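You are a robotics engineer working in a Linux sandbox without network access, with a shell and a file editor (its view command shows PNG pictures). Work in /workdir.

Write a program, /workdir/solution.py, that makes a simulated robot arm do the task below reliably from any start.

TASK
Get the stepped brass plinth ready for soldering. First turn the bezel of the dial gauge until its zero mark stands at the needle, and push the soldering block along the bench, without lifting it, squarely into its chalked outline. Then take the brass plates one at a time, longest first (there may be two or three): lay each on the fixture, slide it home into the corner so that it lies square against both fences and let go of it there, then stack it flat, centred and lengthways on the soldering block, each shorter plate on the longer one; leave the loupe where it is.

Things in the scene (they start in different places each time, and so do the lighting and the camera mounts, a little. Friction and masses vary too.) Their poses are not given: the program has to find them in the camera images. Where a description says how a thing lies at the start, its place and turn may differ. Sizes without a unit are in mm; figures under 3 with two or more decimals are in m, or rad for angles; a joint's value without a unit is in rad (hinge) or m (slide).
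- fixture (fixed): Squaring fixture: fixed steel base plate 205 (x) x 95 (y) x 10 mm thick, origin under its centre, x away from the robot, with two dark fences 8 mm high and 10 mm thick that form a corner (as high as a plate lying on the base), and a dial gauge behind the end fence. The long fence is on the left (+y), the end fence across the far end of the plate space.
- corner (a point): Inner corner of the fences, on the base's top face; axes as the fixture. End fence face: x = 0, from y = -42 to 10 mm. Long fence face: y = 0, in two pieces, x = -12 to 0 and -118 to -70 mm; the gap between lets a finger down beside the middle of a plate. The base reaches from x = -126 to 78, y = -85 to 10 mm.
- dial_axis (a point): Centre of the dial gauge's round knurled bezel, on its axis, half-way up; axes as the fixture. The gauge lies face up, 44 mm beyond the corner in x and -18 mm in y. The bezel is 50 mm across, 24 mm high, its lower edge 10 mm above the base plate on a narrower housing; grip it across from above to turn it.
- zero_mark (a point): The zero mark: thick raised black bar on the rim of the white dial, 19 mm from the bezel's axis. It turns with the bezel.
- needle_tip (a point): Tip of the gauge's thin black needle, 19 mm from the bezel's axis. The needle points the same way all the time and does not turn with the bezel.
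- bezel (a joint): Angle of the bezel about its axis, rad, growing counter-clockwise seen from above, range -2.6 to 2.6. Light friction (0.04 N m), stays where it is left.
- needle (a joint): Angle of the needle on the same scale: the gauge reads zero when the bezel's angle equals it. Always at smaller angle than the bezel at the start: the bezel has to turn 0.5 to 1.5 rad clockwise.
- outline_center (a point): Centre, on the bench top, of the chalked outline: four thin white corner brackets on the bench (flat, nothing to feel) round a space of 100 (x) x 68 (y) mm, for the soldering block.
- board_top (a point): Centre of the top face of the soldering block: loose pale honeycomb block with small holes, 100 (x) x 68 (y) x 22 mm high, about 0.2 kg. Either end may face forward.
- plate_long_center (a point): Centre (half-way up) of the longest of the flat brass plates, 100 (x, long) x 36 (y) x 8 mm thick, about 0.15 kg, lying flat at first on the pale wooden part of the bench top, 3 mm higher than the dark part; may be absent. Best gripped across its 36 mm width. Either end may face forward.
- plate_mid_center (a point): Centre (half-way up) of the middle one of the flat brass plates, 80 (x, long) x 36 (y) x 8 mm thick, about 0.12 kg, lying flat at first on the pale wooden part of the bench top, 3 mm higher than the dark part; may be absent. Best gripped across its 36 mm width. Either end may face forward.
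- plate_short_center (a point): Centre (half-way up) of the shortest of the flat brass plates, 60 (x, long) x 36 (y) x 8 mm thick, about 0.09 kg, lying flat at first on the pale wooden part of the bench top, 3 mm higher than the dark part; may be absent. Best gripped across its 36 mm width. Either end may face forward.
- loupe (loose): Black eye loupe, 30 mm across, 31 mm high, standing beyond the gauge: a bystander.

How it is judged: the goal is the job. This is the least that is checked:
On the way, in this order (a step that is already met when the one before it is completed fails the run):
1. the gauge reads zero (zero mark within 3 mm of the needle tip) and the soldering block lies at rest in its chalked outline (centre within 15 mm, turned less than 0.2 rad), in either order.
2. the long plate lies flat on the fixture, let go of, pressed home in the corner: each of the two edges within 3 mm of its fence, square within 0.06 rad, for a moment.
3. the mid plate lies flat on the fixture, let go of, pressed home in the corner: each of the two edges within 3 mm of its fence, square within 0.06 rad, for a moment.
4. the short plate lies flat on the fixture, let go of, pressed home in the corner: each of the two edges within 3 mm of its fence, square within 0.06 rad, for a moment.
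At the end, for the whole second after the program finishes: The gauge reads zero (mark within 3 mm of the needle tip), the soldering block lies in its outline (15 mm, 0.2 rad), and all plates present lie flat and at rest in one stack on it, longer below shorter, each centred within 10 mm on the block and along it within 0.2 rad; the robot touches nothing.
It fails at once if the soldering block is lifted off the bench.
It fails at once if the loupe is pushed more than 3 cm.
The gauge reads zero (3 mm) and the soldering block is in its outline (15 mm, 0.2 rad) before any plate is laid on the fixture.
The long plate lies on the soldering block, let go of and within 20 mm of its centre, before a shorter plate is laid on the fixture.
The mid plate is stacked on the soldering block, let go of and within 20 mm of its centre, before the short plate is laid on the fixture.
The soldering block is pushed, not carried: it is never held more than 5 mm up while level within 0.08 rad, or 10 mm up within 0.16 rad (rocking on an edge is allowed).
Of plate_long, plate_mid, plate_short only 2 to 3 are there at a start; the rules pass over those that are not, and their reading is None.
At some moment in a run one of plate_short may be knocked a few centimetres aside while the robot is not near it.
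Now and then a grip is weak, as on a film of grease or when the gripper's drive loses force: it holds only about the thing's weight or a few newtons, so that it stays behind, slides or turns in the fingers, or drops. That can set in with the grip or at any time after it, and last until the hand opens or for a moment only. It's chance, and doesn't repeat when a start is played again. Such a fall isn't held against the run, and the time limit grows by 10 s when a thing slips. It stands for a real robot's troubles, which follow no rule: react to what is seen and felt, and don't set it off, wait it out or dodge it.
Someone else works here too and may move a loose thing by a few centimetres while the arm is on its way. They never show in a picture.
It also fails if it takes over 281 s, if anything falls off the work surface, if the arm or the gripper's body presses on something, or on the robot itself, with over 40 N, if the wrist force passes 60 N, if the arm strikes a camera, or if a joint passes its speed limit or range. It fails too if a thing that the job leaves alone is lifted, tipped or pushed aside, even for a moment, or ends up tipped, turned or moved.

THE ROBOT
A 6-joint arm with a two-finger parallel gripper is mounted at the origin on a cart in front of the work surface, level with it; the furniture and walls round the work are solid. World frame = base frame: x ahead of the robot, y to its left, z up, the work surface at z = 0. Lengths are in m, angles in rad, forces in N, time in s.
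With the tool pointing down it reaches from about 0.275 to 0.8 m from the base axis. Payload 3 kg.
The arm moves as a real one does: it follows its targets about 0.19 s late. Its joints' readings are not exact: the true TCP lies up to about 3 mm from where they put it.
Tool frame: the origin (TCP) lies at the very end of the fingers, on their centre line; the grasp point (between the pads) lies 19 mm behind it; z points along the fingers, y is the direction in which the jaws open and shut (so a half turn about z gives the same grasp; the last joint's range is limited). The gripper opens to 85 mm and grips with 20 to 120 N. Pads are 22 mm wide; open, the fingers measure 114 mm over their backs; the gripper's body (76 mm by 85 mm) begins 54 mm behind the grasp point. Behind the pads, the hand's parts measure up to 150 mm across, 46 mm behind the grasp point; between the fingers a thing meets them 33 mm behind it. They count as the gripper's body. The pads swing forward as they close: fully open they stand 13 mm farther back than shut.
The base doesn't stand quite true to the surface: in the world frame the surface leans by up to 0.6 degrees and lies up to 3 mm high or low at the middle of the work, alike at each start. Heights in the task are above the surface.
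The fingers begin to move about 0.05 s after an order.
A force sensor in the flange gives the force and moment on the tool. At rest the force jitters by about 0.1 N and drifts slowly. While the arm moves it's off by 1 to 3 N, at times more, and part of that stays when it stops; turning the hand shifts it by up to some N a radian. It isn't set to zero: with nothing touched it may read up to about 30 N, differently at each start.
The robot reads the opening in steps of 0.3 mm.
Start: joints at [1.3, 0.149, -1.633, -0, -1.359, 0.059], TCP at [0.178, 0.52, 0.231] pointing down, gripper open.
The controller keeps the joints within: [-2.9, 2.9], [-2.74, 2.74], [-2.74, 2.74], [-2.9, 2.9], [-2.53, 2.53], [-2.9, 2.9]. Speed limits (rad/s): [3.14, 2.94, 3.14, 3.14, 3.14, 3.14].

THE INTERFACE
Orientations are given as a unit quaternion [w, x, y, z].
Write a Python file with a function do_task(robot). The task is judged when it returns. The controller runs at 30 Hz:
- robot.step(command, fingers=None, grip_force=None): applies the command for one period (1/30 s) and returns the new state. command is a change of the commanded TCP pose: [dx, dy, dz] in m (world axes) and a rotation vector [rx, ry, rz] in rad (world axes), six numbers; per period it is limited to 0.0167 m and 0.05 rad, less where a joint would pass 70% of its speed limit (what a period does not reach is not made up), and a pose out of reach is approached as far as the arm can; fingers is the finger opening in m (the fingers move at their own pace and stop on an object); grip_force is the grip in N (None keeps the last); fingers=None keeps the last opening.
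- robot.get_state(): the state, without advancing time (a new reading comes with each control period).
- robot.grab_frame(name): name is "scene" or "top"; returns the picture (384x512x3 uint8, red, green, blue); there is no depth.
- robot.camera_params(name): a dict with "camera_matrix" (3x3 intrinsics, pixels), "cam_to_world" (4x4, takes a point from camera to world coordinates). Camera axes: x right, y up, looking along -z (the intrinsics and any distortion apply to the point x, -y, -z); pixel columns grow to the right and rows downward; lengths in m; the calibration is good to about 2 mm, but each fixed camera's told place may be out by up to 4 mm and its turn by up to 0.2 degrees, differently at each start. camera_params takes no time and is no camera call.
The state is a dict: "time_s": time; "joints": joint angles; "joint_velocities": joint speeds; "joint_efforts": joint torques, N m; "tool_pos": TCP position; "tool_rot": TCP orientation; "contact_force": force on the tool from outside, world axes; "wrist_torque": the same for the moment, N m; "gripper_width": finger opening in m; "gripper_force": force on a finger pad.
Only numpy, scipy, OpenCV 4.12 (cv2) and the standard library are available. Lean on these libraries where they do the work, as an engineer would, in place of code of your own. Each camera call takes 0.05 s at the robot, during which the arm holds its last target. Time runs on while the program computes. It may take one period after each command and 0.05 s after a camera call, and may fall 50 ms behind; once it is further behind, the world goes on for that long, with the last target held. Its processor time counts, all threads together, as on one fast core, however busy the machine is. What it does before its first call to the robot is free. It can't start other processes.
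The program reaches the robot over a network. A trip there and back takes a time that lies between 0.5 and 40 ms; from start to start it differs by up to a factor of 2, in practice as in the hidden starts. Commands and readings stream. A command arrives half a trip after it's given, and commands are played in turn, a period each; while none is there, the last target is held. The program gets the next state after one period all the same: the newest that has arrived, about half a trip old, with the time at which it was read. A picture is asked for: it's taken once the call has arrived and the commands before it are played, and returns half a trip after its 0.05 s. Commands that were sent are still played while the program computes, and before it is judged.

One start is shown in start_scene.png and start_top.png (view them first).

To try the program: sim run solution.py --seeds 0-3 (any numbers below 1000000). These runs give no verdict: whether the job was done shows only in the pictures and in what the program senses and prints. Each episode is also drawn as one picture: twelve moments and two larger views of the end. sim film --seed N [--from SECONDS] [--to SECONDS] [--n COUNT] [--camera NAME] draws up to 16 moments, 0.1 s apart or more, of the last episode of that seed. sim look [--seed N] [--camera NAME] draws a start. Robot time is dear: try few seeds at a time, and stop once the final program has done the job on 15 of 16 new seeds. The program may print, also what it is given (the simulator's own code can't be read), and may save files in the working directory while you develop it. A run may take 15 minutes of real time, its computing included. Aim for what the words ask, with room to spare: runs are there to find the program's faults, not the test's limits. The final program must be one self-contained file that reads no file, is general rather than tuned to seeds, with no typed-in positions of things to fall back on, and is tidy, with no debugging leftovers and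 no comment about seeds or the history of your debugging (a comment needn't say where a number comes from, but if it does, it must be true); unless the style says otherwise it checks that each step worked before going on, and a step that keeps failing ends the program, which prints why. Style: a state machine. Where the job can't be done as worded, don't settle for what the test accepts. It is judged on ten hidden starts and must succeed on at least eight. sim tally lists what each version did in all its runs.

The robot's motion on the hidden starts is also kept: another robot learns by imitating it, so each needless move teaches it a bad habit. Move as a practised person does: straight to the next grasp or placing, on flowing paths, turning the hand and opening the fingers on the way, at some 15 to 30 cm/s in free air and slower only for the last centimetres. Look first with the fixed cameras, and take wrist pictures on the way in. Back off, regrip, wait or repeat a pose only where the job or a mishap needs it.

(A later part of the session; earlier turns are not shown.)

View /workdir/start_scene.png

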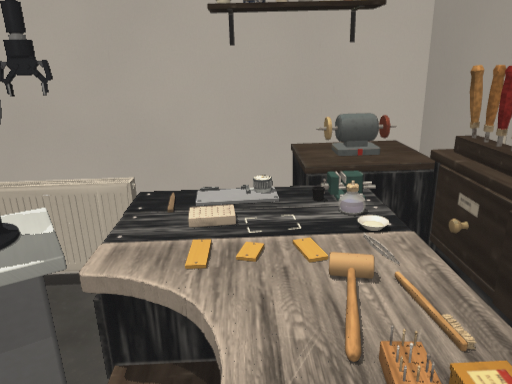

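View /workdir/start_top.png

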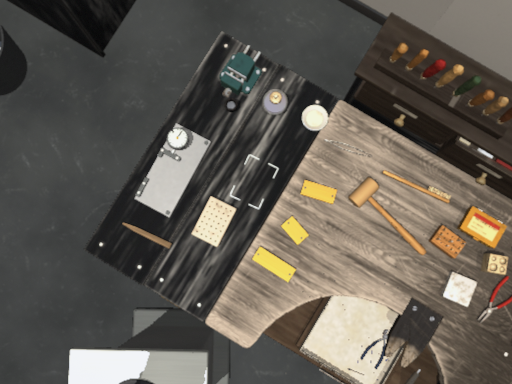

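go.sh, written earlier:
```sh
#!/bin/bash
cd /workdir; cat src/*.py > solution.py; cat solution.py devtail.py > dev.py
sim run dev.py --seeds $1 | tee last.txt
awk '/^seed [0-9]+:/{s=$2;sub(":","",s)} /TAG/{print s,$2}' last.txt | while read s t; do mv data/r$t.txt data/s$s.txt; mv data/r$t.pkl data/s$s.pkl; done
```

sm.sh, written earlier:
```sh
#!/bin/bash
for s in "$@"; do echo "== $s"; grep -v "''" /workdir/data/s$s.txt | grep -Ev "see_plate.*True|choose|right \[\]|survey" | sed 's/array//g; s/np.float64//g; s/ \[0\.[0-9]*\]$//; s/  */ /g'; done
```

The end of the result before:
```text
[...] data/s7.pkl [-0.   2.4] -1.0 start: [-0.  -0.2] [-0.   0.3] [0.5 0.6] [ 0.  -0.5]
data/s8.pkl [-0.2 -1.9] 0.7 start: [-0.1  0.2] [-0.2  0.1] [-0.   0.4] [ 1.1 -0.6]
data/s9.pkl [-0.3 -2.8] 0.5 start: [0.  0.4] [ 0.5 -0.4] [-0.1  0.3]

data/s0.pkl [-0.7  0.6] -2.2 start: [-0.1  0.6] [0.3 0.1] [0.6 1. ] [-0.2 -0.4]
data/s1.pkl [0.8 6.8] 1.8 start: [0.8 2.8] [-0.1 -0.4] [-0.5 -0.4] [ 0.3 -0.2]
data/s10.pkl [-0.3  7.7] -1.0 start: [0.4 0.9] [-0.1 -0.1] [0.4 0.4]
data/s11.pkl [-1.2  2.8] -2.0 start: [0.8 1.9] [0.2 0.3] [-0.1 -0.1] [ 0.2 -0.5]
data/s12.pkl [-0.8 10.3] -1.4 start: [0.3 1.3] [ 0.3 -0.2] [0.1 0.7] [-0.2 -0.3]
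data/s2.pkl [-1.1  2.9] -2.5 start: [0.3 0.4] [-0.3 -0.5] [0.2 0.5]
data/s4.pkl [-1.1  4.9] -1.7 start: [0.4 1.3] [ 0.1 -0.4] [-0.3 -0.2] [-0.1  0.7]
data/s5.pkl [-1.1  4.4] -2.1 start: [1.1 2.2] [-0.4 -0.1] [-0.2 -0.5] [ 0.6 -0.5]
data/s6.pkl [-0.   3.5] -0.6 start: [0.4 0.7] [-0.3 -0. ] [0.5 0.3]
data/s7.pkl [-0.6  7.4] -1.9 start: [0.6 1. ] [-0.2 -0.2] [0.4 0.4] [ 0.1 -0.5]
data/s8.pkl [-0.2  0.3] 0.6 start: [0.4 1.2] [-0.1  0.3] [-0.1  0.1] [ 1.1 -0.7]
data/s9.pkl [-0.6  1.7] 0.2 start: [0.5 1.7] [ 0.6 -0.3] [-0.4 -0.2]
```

```bash
cd /workdir && cat ed.py go.sh sm.sh devtail.py && cat src/1_head.py src/2_vision.py
```

```bash
cd /workdir && cat src/3_push.py src/4_arm.py
```

```bash
cd /workdir && cat src/5_world.py
```

```bash
cd /workdir && cat src/6_job.py
```

```text
import glob
def sub(n,a,b):
    f=glob.glob(f'/workdir/src/{n}_*')[0]; s=open(f).read(); assert s.count(a)>=1,a; open(f,'w').write(s.replace(a,b))
def cut(n,a,b,new):
    f=glob.glob(f'/workdir/src/{n}_*')[0]; s=open(f).read(); i=s.index(a); j=s.index(b,i); open(f,'w').write(s[:i]+new+s[j:])
#!/bin/bash
cd /workdir; cat src/*.py > solution.py; cat solution.py devtail.py > dev.py
sim run dev.py --seeds $1 | tee last.txt
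awk '/^seed [0-9]+:/{s=$2;sub(":","",s)} /TAG/{print s,$2}' last.txt | while read s t; do mv data/r$t.txt data/s$s.txt; mv data/r$t.pkl data/s$s.pkl; done
#!/bin/bash
for s in "$@"; do echo "== $s"; grep -v "''" /workdir/data/s$s.txt | grep -Ev "see_plate.*True|choose|right \[\]|survey|agreement|=> " | sed 's/array//g; s/np.float64//g; s/ \[0\.[0-9]*\]$//; s/  */ /g'; done


import pickle as _pk, time as _tm, traceback as _tb
np.set_printoptions(precision=4,suppress=True,linewidth=200)
class _Rec:
    def __init__(s,r): s.r=r; s.L=[]; s.P=[]; s.job=None
    def step(s,c,f=None,g=None):
        st=s.r.step(c,f,g); s.L.append(np.r_[st['time_s'],s.job.arm.target+[*c[:3],c[5]],st['tool_pos'],2*np.arctan2(st['tool_rot'][2],st['tool_rot'][1]),st['contact_force'],f,st['gripper_width'],st['gripper_force'],st['wrist_torque']]); return st
    def grab_frame(s,n):
        a=s.r.get_state(); p=s.r.grab_frame(n); s.P.append((n,p,a,s.r.get_state())); return p
    def __getattr__(s,n): return getattr(s.r,n)
def do_task(robot):
    R=_Rec(robot); J=R.job=Job(R); N=[]; C={n:robot.camera_params(n) for n in('top','scene')}
    def log(*a): N.append(f"{J.arm.state['time_s']:.2f} "+' '.join(map(str,a)))
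    def spy(o,n,f):
        g=o[n] if isinstance(o,dict) else getattr(o,n)
        def w(*a,**k):
            t=_tm.process_time(); r=g(*a,**k); log(' ',n,f(r,*a),f'[{_tm.process_time()-t:.3f}]'); return r
        o.__setitem__(n,w) if isinstance(o,dict) else setattr(o,n,w)
    mm=lambda x:None if x is None else np.round(np.array(x)*1000,1)
    for s in State:
        if s is not State.DONE: spy(Job,s.name.lower(),lambda r,j:f'=> {r.name} {j.plate} off {mm(j.offset.mean)} surf {mm(j.surface.mean)}')
    spy(Job,'set_down',lambda r,*a:mm(r)); spy(Arm,'press_home',lambda r,*a:(mm(r[0]),r[1]))
    spy(Job,'take_hold',lambda r,j,*p:(mm([j.arm.width,j.held_at,j.hang]),round(j.arm.state['gripper_force'],1)))
    spy(globals(),'sight_hand',lambda r,*a:mm(r[1])); spy(globals(),'read_gauge',lambda r,*a:round(wrap(r[1]-r[0]),3))
    spy(World,'see_block',lambda r,w,v:(r,mm(to_local(w.outline,w.block.pose[:2])),mm(wrap(w.block.pose[2]-w.outline[2],np.pi)).item()))
    spy(World,'see_plate',lambda r,w,v,n:(n,r,mm(w.plates[n].pose)))
    spy(World,'relocate',lambda r,w,v,n:(n,w.plates[n]))
    spy(World,'plan_block',lambda r,w:(r[0],r[1] and [(int(s.face),len(s.poses)) for s in r[1]]))
    spy(World,'stack_looks_right',lambda r,w,v:w.stacked and unexplained_brass(v,[w.plates[n] for n in w.stacked],[w.plates[n] for n in w.waiting()]))
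    spy(globals(),'agreement',lambda r,v,m,b:(m,round(float(r),2),mm(to_local(J.world.home_of(J.plate).pose,b.pose[:2])) if J.plate and m=='brass' and b.z==.01 else ''))
    spy(globals(),'lengthwise_error',lambda r,*a:mm(r))
    MAX_VISITS[State.RECOVER]=2
    try: J.run(); print('DONE')
    except Failure as e: print('STOPPED',e)
    except Exception: print(_tb.format_exc())
    finally:
        tag=int(R.P[0][1].sum())%100000; print('TAG',tag)
        open(f'data/r{tag}.txt','w').write('\n'.join(N)+'\n')
        w=J.world; B=lambda b:(b.size,b.pose,b.z,b.slope)
        _pk.dump(dict(L=np.array(R.L),P=R.P,cams=C,plates=w and {n:B(p) for n,p in w.plates.items()},block=w and B(w.block)),open(f'data/r{tag}.pkl','wb'))
"""Zero the gauge, push the soldering block into its outline, then square and stack the plates.

Things are located in the bench frame: the world as the top camera sees it, with z = 0 on the
dark bench top. Its small offset from the arm's own frame is learnt by touch along the way.
A pose is (x, y, yaw); lengths are in m, angles in rad, forces in N.
"""
from dataclasses import dataclass, replace
from enum import Enum, auto
from itertools import product

import cv2
import numpy as np
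from scipy import ndimage, optimize
from scipy.spatial.transform import Rotation

cv2.setNumThreads(1)

# The things.
PLATE_LENGTHS = {"long": 0.100, "mid": 0.080, "short": 0.060}
PLATE_WIDTH, PLATE_THICK = 0.036, 0.008
BLOCK_SIZE = (0.100, 0.068, 0.022)
BASE_SIZE = (0.205, 0.095, 0.010)
CORNER = np.array([0.0235, 0.0375])         # in the fixture's frame
DIAL = CORNER + [0.044, -0.018]
FENCE_GAP_X = -0.041                        # middle of the finger gap, from the corner
DIAL_TOP = 0.044
BEZEL_WIDTH = 0.050
LOUPE_RADIUS, LOUPE_HEIGHT = 0.015, 0.031
STEP_HEIGHT = 0.003                         # pale bench top above the dark one

# The robot.
DT = 1 / 30
MAX_OPENING, PAD_WIDTH, FINGER_THICK = 0.085, 0.022, 0.0145
REACH = (0.29, 0.78)

SIGNS = np.array([[1, 1], [-1, 1], [-1, -1], [1, -1]])


class Failure(Exception):
    """The job cannot go on; the message says why."""


# ---------------------------------------------------------------- geometry

def wrap(angle, period=2 * np.pi):
    return (angle + period / 2) % period - period / 2


def heading(yaw):
    return np.stack([np.cos(yaw), np.sin(yaw)], -1)


def turned(xy, yaw):
    xy, c, s = np.asarray(xy, float), np.cos(yaw), np.sin(yaw)
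    return np.stack([c * xy[..., 0] - s * xy[..., 1], s * xy[..., 0] + c * xy[..., 1]], -1)


def to_world(pose, xy):
    return pose[..., :2] + turned(xy, pose[..., 2])


def to_local(pose, xy):
    return turned(xy - pose[..., :2], -pose[..., 2])


def extend(xy, third):
    """Points xy with a third coordinate (a height or a yaw) appended."""
    xy = np.asarray(xy, float)
    return np.concatenate([xy, np.broadcast_to(third, xy.shape[:-1])[..., None]], -1)


def lattice(length, width, pitch=0.004):
    """Points that fill a rectangle about the origin, edges included."""
    xs, ys = (np.linspace(-a / 2, a / 2, int(a / pitch) + 2) for a in (length, width))
    return np.stack(np.meshgrid(xs, ys), -1).reshape(-1, 2)


@dataclass(frozen=True, eq=False)
class Box:
    """A cuboid; z is the height of its underside and slope its rise along its own x and y."""
    size: tuple
    pose: np.ndarray
    z: float = 0.0
    slope: tuple = (0.0, 0.0)

    @property
    def top(self):
        return self.z + self.size[2]

    def corners(self):
        half = np.array(self.size) / 2
        local = np.vstack([extend(SIGNS, -1), extend(SIGNS, 1)]) * half
        local = local @ cv2.Rodrigues(np.array([self.slope[1], -self.slope[0], 0.0]))[0].T
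        return extend(to_world(self.pose, local[:, :2]), local[:, 2] + self.z + half[2])

    def shifted(self, change):
        """The box after a change of (x, y, yaw, z, slope along x, slope along y)."""
        return Box(self.size, self.pose + change[:3], self.z + change[3],
                   tuple(self.slope + change[4:]))

    def grown(self, margin):
        return replace(self, size=tuple(np.add(self.size, 2 * margin)), z=self.z - margin)

    def footprint(self):
        return to_world(self.pose, lattice(*self.size[:2]))

    def distance(self, xy):
        """Distance of points from the footprint, negative inside."""
        out = np.abs(to_local(self.pose, xy)) - np.array(self.size[:2]) / 2
        x, y = out[..., 0], out[..., 1]
        return np.hypot(np.maximum(x, 0), np.maximum(y, 0)) + np.minimum(np.maximum(x, y), 0)


def is_near(pose, goal, distance, angle):
    """Whether two poses of a thing whose ends are alike agree within a distance and an angle."""
    return (np.linalg.norm(pose[:2] - goal[:2]) < distance
            and abs(wrap(pose[2] - goal[2], np.pi)) < angle)


class Grid:
    """A square raster on the bench; columns run along x, rows along y."""

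    def __init__(self, centre, radius, pitch=0.002):
        ticks = np.arange(-round(radius / pitch), round(radius / pitch) + 1) * pitch
        self.xy = np.stack(np.meshgrid(ticks, ticks), -1) + centre
        self.pitch = pitch

    def lookup(self, raster, xy):
        cell = (np.asarray(xy) - self.xy[0, 0]) / self.pitch
        return sample(raster, cell)

    def distance_to(self, mask):
        return cv2.distanceTransform((~mask).astype(np.uint8), cv2.DIST_L2, 5) * self.pitch


def sample(image, pixels):
    """Bilinear values of an image at (column, row) positions; zero outside it."""
    where = pixels.reshape(-1, 2).T[::-1]
    values = ndimage.map_coordinates(image, where, order=1, output=np.float32)
    return values.reshape(pixels.shape[:-1])


def ramp(value, low, high):
    return np.clip((value - low) / (high - low), 0, 1)


def morph(mask, operation, size):
    kernel = cv2.getStructuringElement(cv2.MORPH_ELLIPSE, (size, size))
    return cv2.morphologyEx(mask.astype(np.uint8), operation, kernel) > 0


# ---------------------------------------------------------------- vision

WOOD_COLOUR = np.array([1.10, 1.0, 0.88])


@dataclass(frozen=True, eq=False)
class Camera:
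    matrix: np.ndarray
    axes: np.ndarray        # columns: right, down, ahead
    place: np.ndarray
    gains: tuple = (1.0, 1.0, 1.0)

    @classmethod
    def from_params(cls, params):
        pose = np.array(params["cam_to_world"])
        return cls(np.array(params["camera_matrix"]), pose[:3, :3] * [1, -1, -1], pose[:3, 3])

    def project(self, points):
        rays = (points - self.place) @ (self.axes @ self.matrix.T)
        return rays[..., :2] / rays[..., 2:]

    def shifted(self, change):
        return replace(self, axes=cv2.Rodrigues(change[3:])[0] @ self.axes,
                       place=self.place + change[:3])

    def balanced(self, image, middle):
        """The camera white-balanced on the pale wood, the commonest light colour on the bench."""
        pixels = self.project(extend(middle + lattice(0.44, 0.44, 0.008), 0))
        colours = np.stack([sample(channel, pixels) for channel in cv2.split(image)], 1)
        light = colours[(colours[:, 1] > 115) & (colours[:, 1] < 205)]
        return replace(self, gains=tuple(WOOD_COLOUR / np.median(light / light[:, 1:2], axis=0)))


class View:
    """One picture, with how much each pixel looks like each material and what the arm hides."""

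    def __init__(self, image, camera, arm_hulls=(), tools=True):
        self.camera = camera
        self.red, self.green, self.blue = map(np.multiply, cv2.split(image), np.float32(camera.gains)[:, None])
        level = self.green + 20
        self.yellow = (self.green - self.blue) / level
        orange = (self.red - self.green) / level
        self.warmth = self.yellow + orange / 2
        # Where wooden tools lie, only a plate's top, which is less orange, tells it from them.
        tops = morph((self.yellow > 0.3) & (self.yellow - orange > 0.135), cv2.MORPH_OPEN, 3)
        doubtful = tools & ~morph(tops, cv2.MORPH_DILATE, 13 if tools is True else 3)
        self.material = {"brass": ramp(self.yellow, 0.16, 0.36) * ~doubtful}
        self.visible = np.ones(level.shape, np.float32)
        for hull in arm_hulls:
            self.blank(self.visible, hull)
        self.uncovered = defaultdict(lambda: self.visible)      # by material

    def blank(self, image, points):
        pixels = np.clip(self.camera.project(points), -4000, 4000)
        cv2.fillConvexPoly(image, cv2.convexHull(np.rint(pixels).astype(np.int32)), 0)

    def at(self, image, xy, z):
        return sample(image, self.camera.project(extend(xy, z)))

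    def sees(self, xy, z):
        return self.at(self.visible, xy, z).min() > 0.99


def best_match(grid, evidence, template, radius, yaw_step):
    """Pose at which template(local points) agrees best with the evidence."""
    patch = Grid((0, 0), radius, grid.pitch).xy
    x, y, w, h = cv2.boundingRect((evidence > 0).astype(np.uint8))
    if w == 0:
        return None
    edge = len(patch) // 2
    crop = np.s_[max(y - edge, 0):y + h + edge, max(x - edge, 0):x + w + edge]
    best_score, best = -np.inf, None
    for yaw in np.arange(-np.pi / 2, np.pi / 2, yaw_step):
        kernel = template(turned(patch, -yaw)).astype(np.float32)
        scores = cv2.filter2D(evidence[crop], -1, kernel, borderType=cv2.BORDER_CONSTANT)
        _, score, _, (col, row) = cv2.minMaxLoc(scores)
        if score > best_score:
            best_score, best = score, extend(grid.xy[crop][row, col], yaw)
    return best


def search_box(views, material, size, z, grid, others=()):
    """Rough place of a flat-lying box anywhere on the grid, the other boxes left out."""
    seen = np.zeros(grid.xy.shape[:2], bool)
    filled = np.ones(seen.shape, np.float32)
    for view, height in product(views, (z + 0.15 * size[2], z + 0.85 * size[2])):
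        pixels = view.camera.project(extend(grid.xy, height))
        visible = sample(view.uncovered[material], pixels) > 0.99
        filled = np.where(visible, np.minimum(filled, sample(view.material[material], pixels)),
                          filled)
        seen |= visible
    for other in others:
        seen &= other.distance(grid.xy) > 0.002
    filled *= morph(filled > 0.3, cv2.MORPH_OPEN, 5)
    shape = Box(size, np.zeros(3))

    def template(xy):
        return np.interp(shape.distance(xy), [-0.002, 0.002, 0.006, 0.008], [1, -0.5, -0.5, 0])

    pose = best_match(grid, (2 * filled - 1) * seen, template,
                      np.hypot(*size[:2]) / 2 + 0.008, 0.012 / size[0])
    return None if pose is None else Box(size, pose, z)


def silhouette_edges(view, material, box):
    """Where the picture shows the box's silhouette.

    Returns the edge points as weights of the box's corners, their outward normals in the
    picture, the positions measured along those normals, and how many points were in sight.
    """
    pixels = view.camera.project(box.corners())
    hull = cv2.convexHull(pixels.astype(np.float32), returnPoints=False).ravel()
    weights, normals = [np.empty((0, 8))], [np.empty((0, 2))]
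    for a, b in zip(hull, np.roll(hull, -1)):
        along = pixels[b] - pixels[a]
        length = np.linalg.norm(along)
        if length > 2.5:
            share = np.linspace(1.2, length - 1.2, max(int(length / 1.5), 1))[:, None] / length
            weights.append((1 - share) * np.eye(8)[a] + share * np.eye(8)[b])
            normals.append(np.tile([along[1] / length, -along[0] / length], (len(share), 1)))
    weights, normals = np.vstack(weights), np.vstack(normals)
    points = view.camera.project(weights @ box.corners())
    probes = points[:, None] + normals[:, None] * np.arange(-3.25, 3.5, 0.5)[:, None]
    profile = sample(view.material[material], probes)
    in_sight = sample(view.uncovered[material], probes).min(1) > 0.99
    found = in_sight & (profile[:, :6].max(1) > 0.65) & (profile[:, -2:].max(1) < 0.35)
    profile = np.maximum.accumulate(profile[:, ::-1], axis=1)     # closes holes and screws
    measured = (points * normals).sum(1) + 0.5 * ramp(profile, 0.3, 0.7).sum(1) - 3.5
< truncated lines 333-346 >
...se) / 0.01 for unit in units], 1)
    step = np.zeros(len(free))
    for scale in (3.0, 1.0, 0.5):
        weight = 2 / (1 + ((base + jacobian @ step) / scale) ** 2)
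        step = np.linalg.solve(jacobian.T * weight @ jacobian + np.eye(len(free)),
                               -jacobian.T @ (weight * base) - change[free] / spread[free])
    return change + step @ units


ON_SURFACE = np.array([0.03, 0.03, 0.5, 0, 0, 0])
ANY_POSE = np.array([0.03, 0.03, 0.5, 0.02, 0.2, 0.2])


def fit_box(views, material, box, spread=ON_SURFACE, rounds=4):
    """The box moved onto its silhouette in the pictures."""
    change = np.zeros(6)
    for _ in range(rounds):
        edges = [silhouette_edges(view, material, box.shifted(change)) for view in views]
        change = robust_update(
            lambda c: np.concatenate([edge_misfit(view.camera, box.shifted(c), found)
                                      for view, found in zip(views, edges)]), change, spread)
    return box.shifted(change)


def agreement(views, material, box):
    """Share of the box's silhouette that the pictures bear out; 0 if too little is in sight."""
    hits = in_sight = 0
    for view in views:
        edges = silhouette_edges(view, material, box)
        hits += np.sum(np.abs(edge_misfit(view.camera, box, edges)) < 1.2)
        in_sight += edges[3]
    return hits / in_sight if in_sight >= 12 else 0.0


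def lengthwise_error(scene, plate):
    """How far along its length a plate is seen from its place, judged by its two ends alone."""
    half, edge = plate.size[0] / 2, plate.size[1] / 2
    # Along the far edge only background shows beyond the ends, even on a longer plate.
    far = -np.sign(to_local(plate.pose, scene.camera.place[:2])[1]) * edge
    along = np.arange(-half - 0.02, half + 0.02, 0.0002)
    line = to_world(plate.pose, np.stack(np.broadcast_arrays(along, far), 1))
    brass = along[scene.at(scene.material["brass"], line, plate.z + 0.45 * PLATE_THICK) > 0.5]
    if not len(brass) or abs(np.ptp(brass) - 2 * half) > 0.009:
        return np.inf
    return (brass[0] + brass[-1]) / 2


def unexplained_brass(views, plates, others):
    """Pixels near the plates that are clearly brass outside them, or clearly not inside."""
    count = 0
    for view in views:
        outside, unclaimed = np.ones((2, *view.visible.shape), np.uint8)
        for plate in plates:
            view.blank(outside, plate.corners())
        for plate in [*plates, *others]:
            view.blank(unclaimed, plate.corners())
        brass = morph(view.material["brass"] > 0.5, cv2.MORPH_CLOSE, 3)
        extra = brass & morph(unclaimed, cv2.MORPH_ERODE, 3) & ~morph(outside, cv2.MORPH_ERODE, 11)
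        missing = (outside == 0) & ~morph(brass, cv2.MORPH_DILATE, 5)
        count += np.sum((extra | missing) & (view.visible > 0))
    return count


def register(view, landmarks):
    """Correct a view's camera so that it agrees with (material, box) pairs located from above."""
    told, change = view.camera, np.zeros(6)
    for _ in range(5):
        edges = [silhouette_edges(view, material, box) for material, box in landmarks]
        change = robust_update(
            lambda c: np.concatenate([edge_misfit(told.shifted(c), box, found)
                                      for (_, box), found in zip(landmarks, edges)]),
            change, np.full(6, 0.005))
        view.camera = told.shifted(change)
    return view.camera


def sight_hand(scene, tool_pos):
    """The direction across the scene camera's view, and how far along it the hand is seen from
    where the arm reports it (None unless its dark body stands out against a plain background)."""
    across = turned(tool_pos[:2] - scene.camera.place[:2], np.pi / 2)
    across /= np.linalg.norm(across)
    offsets = np.linspace(-0.07, 0.07, 141)
    centres = []
    for height in np.linspace(0.105, 0.165, 16):
        row = scene.at(scene.green, tool_pos[:2] + offsets[:, None] * across, tool_pos[2] + height)
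        body = offsets[row < 0.75 * min(row[0], row[-1])]
        if abs(row[0] - row[-1]) < 15 and len(body) > 40:
            centres.append((body[0] + body[-1]) / 2)
    return across, np.median(centres) if len(centres) >= 5 else None


def find_fixture(top, grid):
    neutral = 1 - ramp(top.warmth, 0.08, 0.12)
    top.material["steel"] = ramp(top.green, 80, 110) * neutral
    # The white dial with its brass hub tells the fixture from other grey things.
    patch = np.linalg.norm(Grid((0, 0), 0.03, grid.pitch).xy, axis=-1)
    white, yellow = (top.at(image, grid.xy, DIAL_TOP) for image in (top.blue, top.yellow))

    def mean(raster, inner, outer):
        ring = (patch >= inner) & (patch <= outer)
        return cv2.filter2D(raster, -1, ring.astype(np.float32) / ring.sum())

    face = mean(white, 0.006, 0.02)
    score = (ramp(face, 110, 200) * ramp(face - mean(white, 0.024, 0.028), 0, 60)
             * (mean(yellow, 0, 0.003) - mean(yellow, 0.006, 0.02)))
    _, best, _, (col, row) = cv2.minMaxLoc(score)
    if best < 0.05:
        raise Failure("the dial gauge is not to be seen")
    dial = grid.xy[row, col]
    yaws = np.arange(-np.pi, np.pi, 0.02)
    poses = extend(dial - turned(DIAL, yaws), yaws)
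    points = to_world(poses[:, None], lattice(*BASE_SIZE[:2], 0.008))
    pose = poses[top.at(top.material["steel"], points, BASE_SIZE[2]).sum(1).argmax()]
    shade = np.median(top.at(top.green, to_world(pose, lattice(*BASE_SIZE[:2])), BASE_SIZE[2]))
    top.material["steel"] = ramp(top.green, 40, shade) * neutral
    face = fit_box([top], "steel", Box((*BASE_SIZE[:2], 1e-4), pose, BASE_SIZE[2]))
    if agreement([top], "steel", face) < 0.35:
        raise Failure("the fixture is not to be seen")
    return Box(BASE_SIZE, face.pose)


def mark_base(scene, fixture):
    """Mark the base's top face in the side view, by its near half; returns that face."""
    face = Box((*BASE_SIZE[:2], 1e-4), fixture.pose, fixture.top)
    shade = np.median(scene.at(scene.green, face.footprint(), face.z))
    scene.material["steel"] = ramp(scene.green, 0.62 * shade, shade) * (scene.warmth < 0.08)
    scene.uncovered["steel"] = (scene.warmth < 0.08).astype(np.float32)
    far_half = np.r_[turned([0, 0.75 * BASE_SIZE[1]], face.pose[2]), 0, 0, 0, 0]
    scene.blank(scene.uncovered["steel"], face.shifted(far_half).corners())
    return face


def read_gauge(top, fixture, needle=None):
    """Directions of the needle and of the zero mark in the bench frame."""
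    near = Grid(to_world(fixture.pose, DIAL), 0.007, 0.0005).xy
    hub = top.at(top.green - top.blue, near, DIAL_TOP)
    hub = np.maximum(hub - 0.7 * np.median(hub) - 0.3 * hub.max(), 0)
    centre = np.average(near.reshape(-1, 2), axis=0, weights=hub.ravel() + 1e-9)
    angles = np.linspace(-np.pi, np.pi, 360, endpoint=False)

    def darkness(inner, outer):
        rings = centre + np.linspace(inner, outer, 10)[:, None, None] * heading(angles)
        shade = top.at(top.green, rings, DIAL_TOP).mean(0)
        clean = ndimage.grey_closing(shade, 45, mode="wrap")
        return ndimage.gaussian_filter1d(1 - shade / clean, 3, mode="wrap")

    def peak(profile):
        offsets = wrap(angles - angles[profile.argmax()])
        weights = np.maximum(profile - 0.4 * profile.max(), 0) * (np.abs(offsets) < 0.3)
        return angles[profile.argmax()] + np.average(offsets, weights=weights + 1e-12)

    rim = darkness(0.016, 0.0195)
    if needle is None:
        needle = peak(darkness(0.006, 0.014))
        rim *= np.abs(wrap(angles - needle - 1.0)) < 0.75       # the mark's range at the start
    return needle, peak(rim)


class Bench:
    """The bench top: where the step up to the pale wood runs and where there is room."""

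    def __init__(self, top, fixture, grid):
        self.grid = grid
        warmth = cv2.blur(top.at(top.warmth, grid.xy, STEP_HEIGHT), (3, 3))
        shade = top.at(top.green, grid.xy, STEP_HEIGHT)
        labels, _ = ndimage.label(morph((warmth > 0.1) & (shade > 75), cv2.MORPH_OPEN, 7))
        votes = labels[(labels > 0) & (shade > 120)]
        if not len(votes):
            raise Failure("the pale part of the bench is not to be seen")
        wood = labels == np.bincount(votes).argmax()
        rim = wood & ~morph(wood, cv2.MORPH_ERODE, 3) & (fixture.distance(grid.xy) < 0.35)
        rho, theta = cv2.HoughLines(rim.astype(np.uint8), 1, 0.005, 20)[0, 0]
        self.normal = heading(float(theta))
        self.origin = grid.xy[0, 0] + self.normal * rho * grid.pitch
        self.normal *= -np.sign(self.past_step(fixture.pose[:2]))
        past = self.past_step(grid.xy)
        along = (grid.xy - self.origin) @ turned(self.normal, np.pi / 2)
        self.ends = np.percentile(along[wood & (np.abs(past - 0.015) < 0.01)], [1, 99])
        self.dark = (past < 0) & (along > self.ends[0]) & (along < self.ends[1])
        wood &= (past > 0) & (past < 0.22)
        self.wood_points = grid.xy[wood][::40]
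        bare_wood = wood & (np.abs(warmth - np.median(warmth[wood])) < 0.05)
        self.bare_wood = morph(bare_wood, cv2.MORPH_CLOSE, 2)
        bright = morph((shade > 165) & self.dark, cv2.MORPH_OPEN, 9)
        bluish = top.at(top.yellow, grid.xy, STEP_HEIGHT) < -0.06
        coloured = morph(((warmth > 0.25) | bluish) & (shade > 70), cv2.MORPH_OPEN, 3)
        self.clutter = bright | coloured | self.loupe_mask(top)

    def loupe_mask(self, top):
        """The loupe shows as a grey lens in a black ring."""
        shade = top.at(top.green, self.grid.xy, LOUPE_HEIGHT)
        radius = np.linalg.norm(Grid((0, 0), LOUPE_RADIUS, self.grid.pitch).xy, axis=-1)
        lens = cv2.erode(shade, (radius < 0.0065).astype(np.uint8))
        ring = cv2.dilate(shade, (np.abs(radius - 0.0128) < 0.001).astype(np.uint8))
        centres = (lens > 1.15 * ring + 5) & self.dark
        return self.grid.distance_to(centres) < LOUPE_RADIUS + 0.005

    def map_room(self, things):
        """Measure the free room, counting the places of the job's own things as free."""
        own = np.any([thing.distance(self.grid.xy) < 0.008 for thing in things], axis=0)
        pale = self.past_step(self.grid.xy) > 0
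        self.clutter_gap = self.grid.distance_to(self.clutter & ~own)
        self.wood_room = self.grid.distance_to(~(self.bare_wood | own & pale))

    def past_step(self, xy):
        """How far points lie on the pale side of the step."""
        return (xy - self.origin) @ self.normal

    def rest(self, plate):
        """The plate as it lies on the bench: on either level, or leaning on the step."""
        past = self.past_step(to_world(plate.pose, SIGNS * plate.size[:2] / 2))
        if past.mean() > 0 or past.max() < 0:
            return Box(plate.size, plate.pose, STEP_HEIGHT * (past.mean() > 0))
        rise = STEP_HEIGHT / -past.min()
        return Box(plate.size, plate.pose, rise * (past.mean() - past.min()),
                   tuple(rise * turned(self.normal, -plate.pose[2])))

    def mark_ceramic(self, view, backdrop=None):
        """The block has the pale wood's tint, unless overexposed, but lies on the dark side.

        Chalk and glare can have that tint too; an earlier picture without the block rules them out.
        """
        tint = view.red - view.blue
        in_sight = view.at(view.visible, self.wood_points, STEP_HEIGHT) > 0.99
        wood = np.median(view.at(tint, self.wood_points[in_sight], STEP_HEIGHT))
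        glare = cv2.morphologyEx(np.maximum(view.red - 225, 0), cv2.MORPH_OPEN, np.ones((3, 3)))
        ceramic = ramp(tint + 0.6 * glare, 0.3 * wood, 0.7 * wood) * (1 - view.material["brass"])
        along = turned(self.normal, np.pi / 2)
        view.blank(ceramic, extend([self.origin + a * along + b * self.normal
                                    for a, b in product(self.ends, (0, 0.3))], STEP_HEIGHT))
        if backdrop is not None:
            ceramic *= ramp(np.abs(view.blue - backdrop), 8, 20)
        view.material["ceramic"] = ceramic
        view.uncovered["ceramic"] = view.visible * (view.material["brass"] < 0.3)


BRACKET_CORNER, BRACKET_ARM = np.array([0.0537, 0.0377]), 0.025
CHALK_POINTS = np.concatenate([sign * (BRACKET_CORNER - np.linspace(0, BRACKET_ARM * arm, 10))
                               for sign, arm in product(SIGNS, np.eye(2))])


def chalk_evidence(top, covers):
    """Picture that is positive on thin white lines, negative off them and zero where covered."""
    ridge = cv2.morphologyEx(top.blue, cv2.MORPH_TOPHAT, np.ones((4, 4), np.uint8))
    open_view = top.visible.copy()
    for box in covers:
        top.blank(open_view, box.grown(0.0015).corners())
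    return (ramp(ridge, 25, 150) * ramp(top.blue, 90, 150) - 0.2) * open_view


def fit_outline(top, evidence, pose):
    """The outline moved onto its chalk, and how much of the chalk is seen there."""
    smooth = cv2.GaussianBlur(evidence, (0, 0), 0.7)
    fit = optimize.minimize(
        lambda p: -top.at(smooth, to_world(p, CHALK_POINTS), 0).mean(), pose, method="Nelder-Mead",
        options={"initial_simplex": np.vstack([pose, pose + np.diag([0.002, 0.002, 0.04])]),
                 "xatol": 1e-3, "fatol": 1e-4})
    return fit.x, -fit.fun


def find_outline(top, bench, covers):
    evidence = chalk_evidence(top, covers)
    raster = np.where(bench.dark & (bench.clutter_gap > 0.01) & (bench.past_step(bench.grid.xy) < -0.004),
                      top.at(evidence, bench.grid.xy, 0), np.float32(-0.2))

    def template(xy):
        x, y = np.moveaxis(BRACKET_CORNER - np.abs(xy), -1, 0)
        off = np.minimum(np.hypot(x - np.clip(x, 0, BRACKET_ARM), y),
                         np.hypot(x, y - np.clip(y, 0, BRACKET_ARM)))
        return np.exp(-(off / 0.0025) ** 2)

    pose = best_match(bench.grid, raster, template, 0.07, 0.06)
    if pose is not None:
        pose, chalk = fit_outline(top, evidence, pose)
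        if chalk > 0.02:
            return pose, chalk
    raise Failure("the chalked outline is not to be seen")


def find_block(top, bench, grid):
    pale = Box((2, 2, 0), extend(bench.origin + bench.normal, np.arctan2(*bench.normal[::-1])))
    block = search_box([top], "ceramic", BLOCK_SIZE, 0.0, grid, [pale])
    if block is not None:
        block = fit_box([top], "ceramic", block)
        if agreement([top], "ceramic", block) > 0.5:
            return block
    raise Failure("the soldering block is not to be seen")


def find_plates(top, bench, grid):
    """The plates that are there, by name, longest first."""
    plates = {}
    for name, length in PLATE_LENGTHS.items():
        plate = search_box([top], "brass", (length, PLATE_WIDTH, PLATE_THICK), STEP_HEIGHT, grid,
                           plates.values())
        if plate is not None:
            plate = bench.rest(fit_box([top], "brass", bench.rest(plate)))
            if agreement([top], "brass", plate) > 0.84:
                plates[name] = plate
    if len(plates) < 2:
        raise Failure("fewer than two plates are to be seen")
    return plates
```

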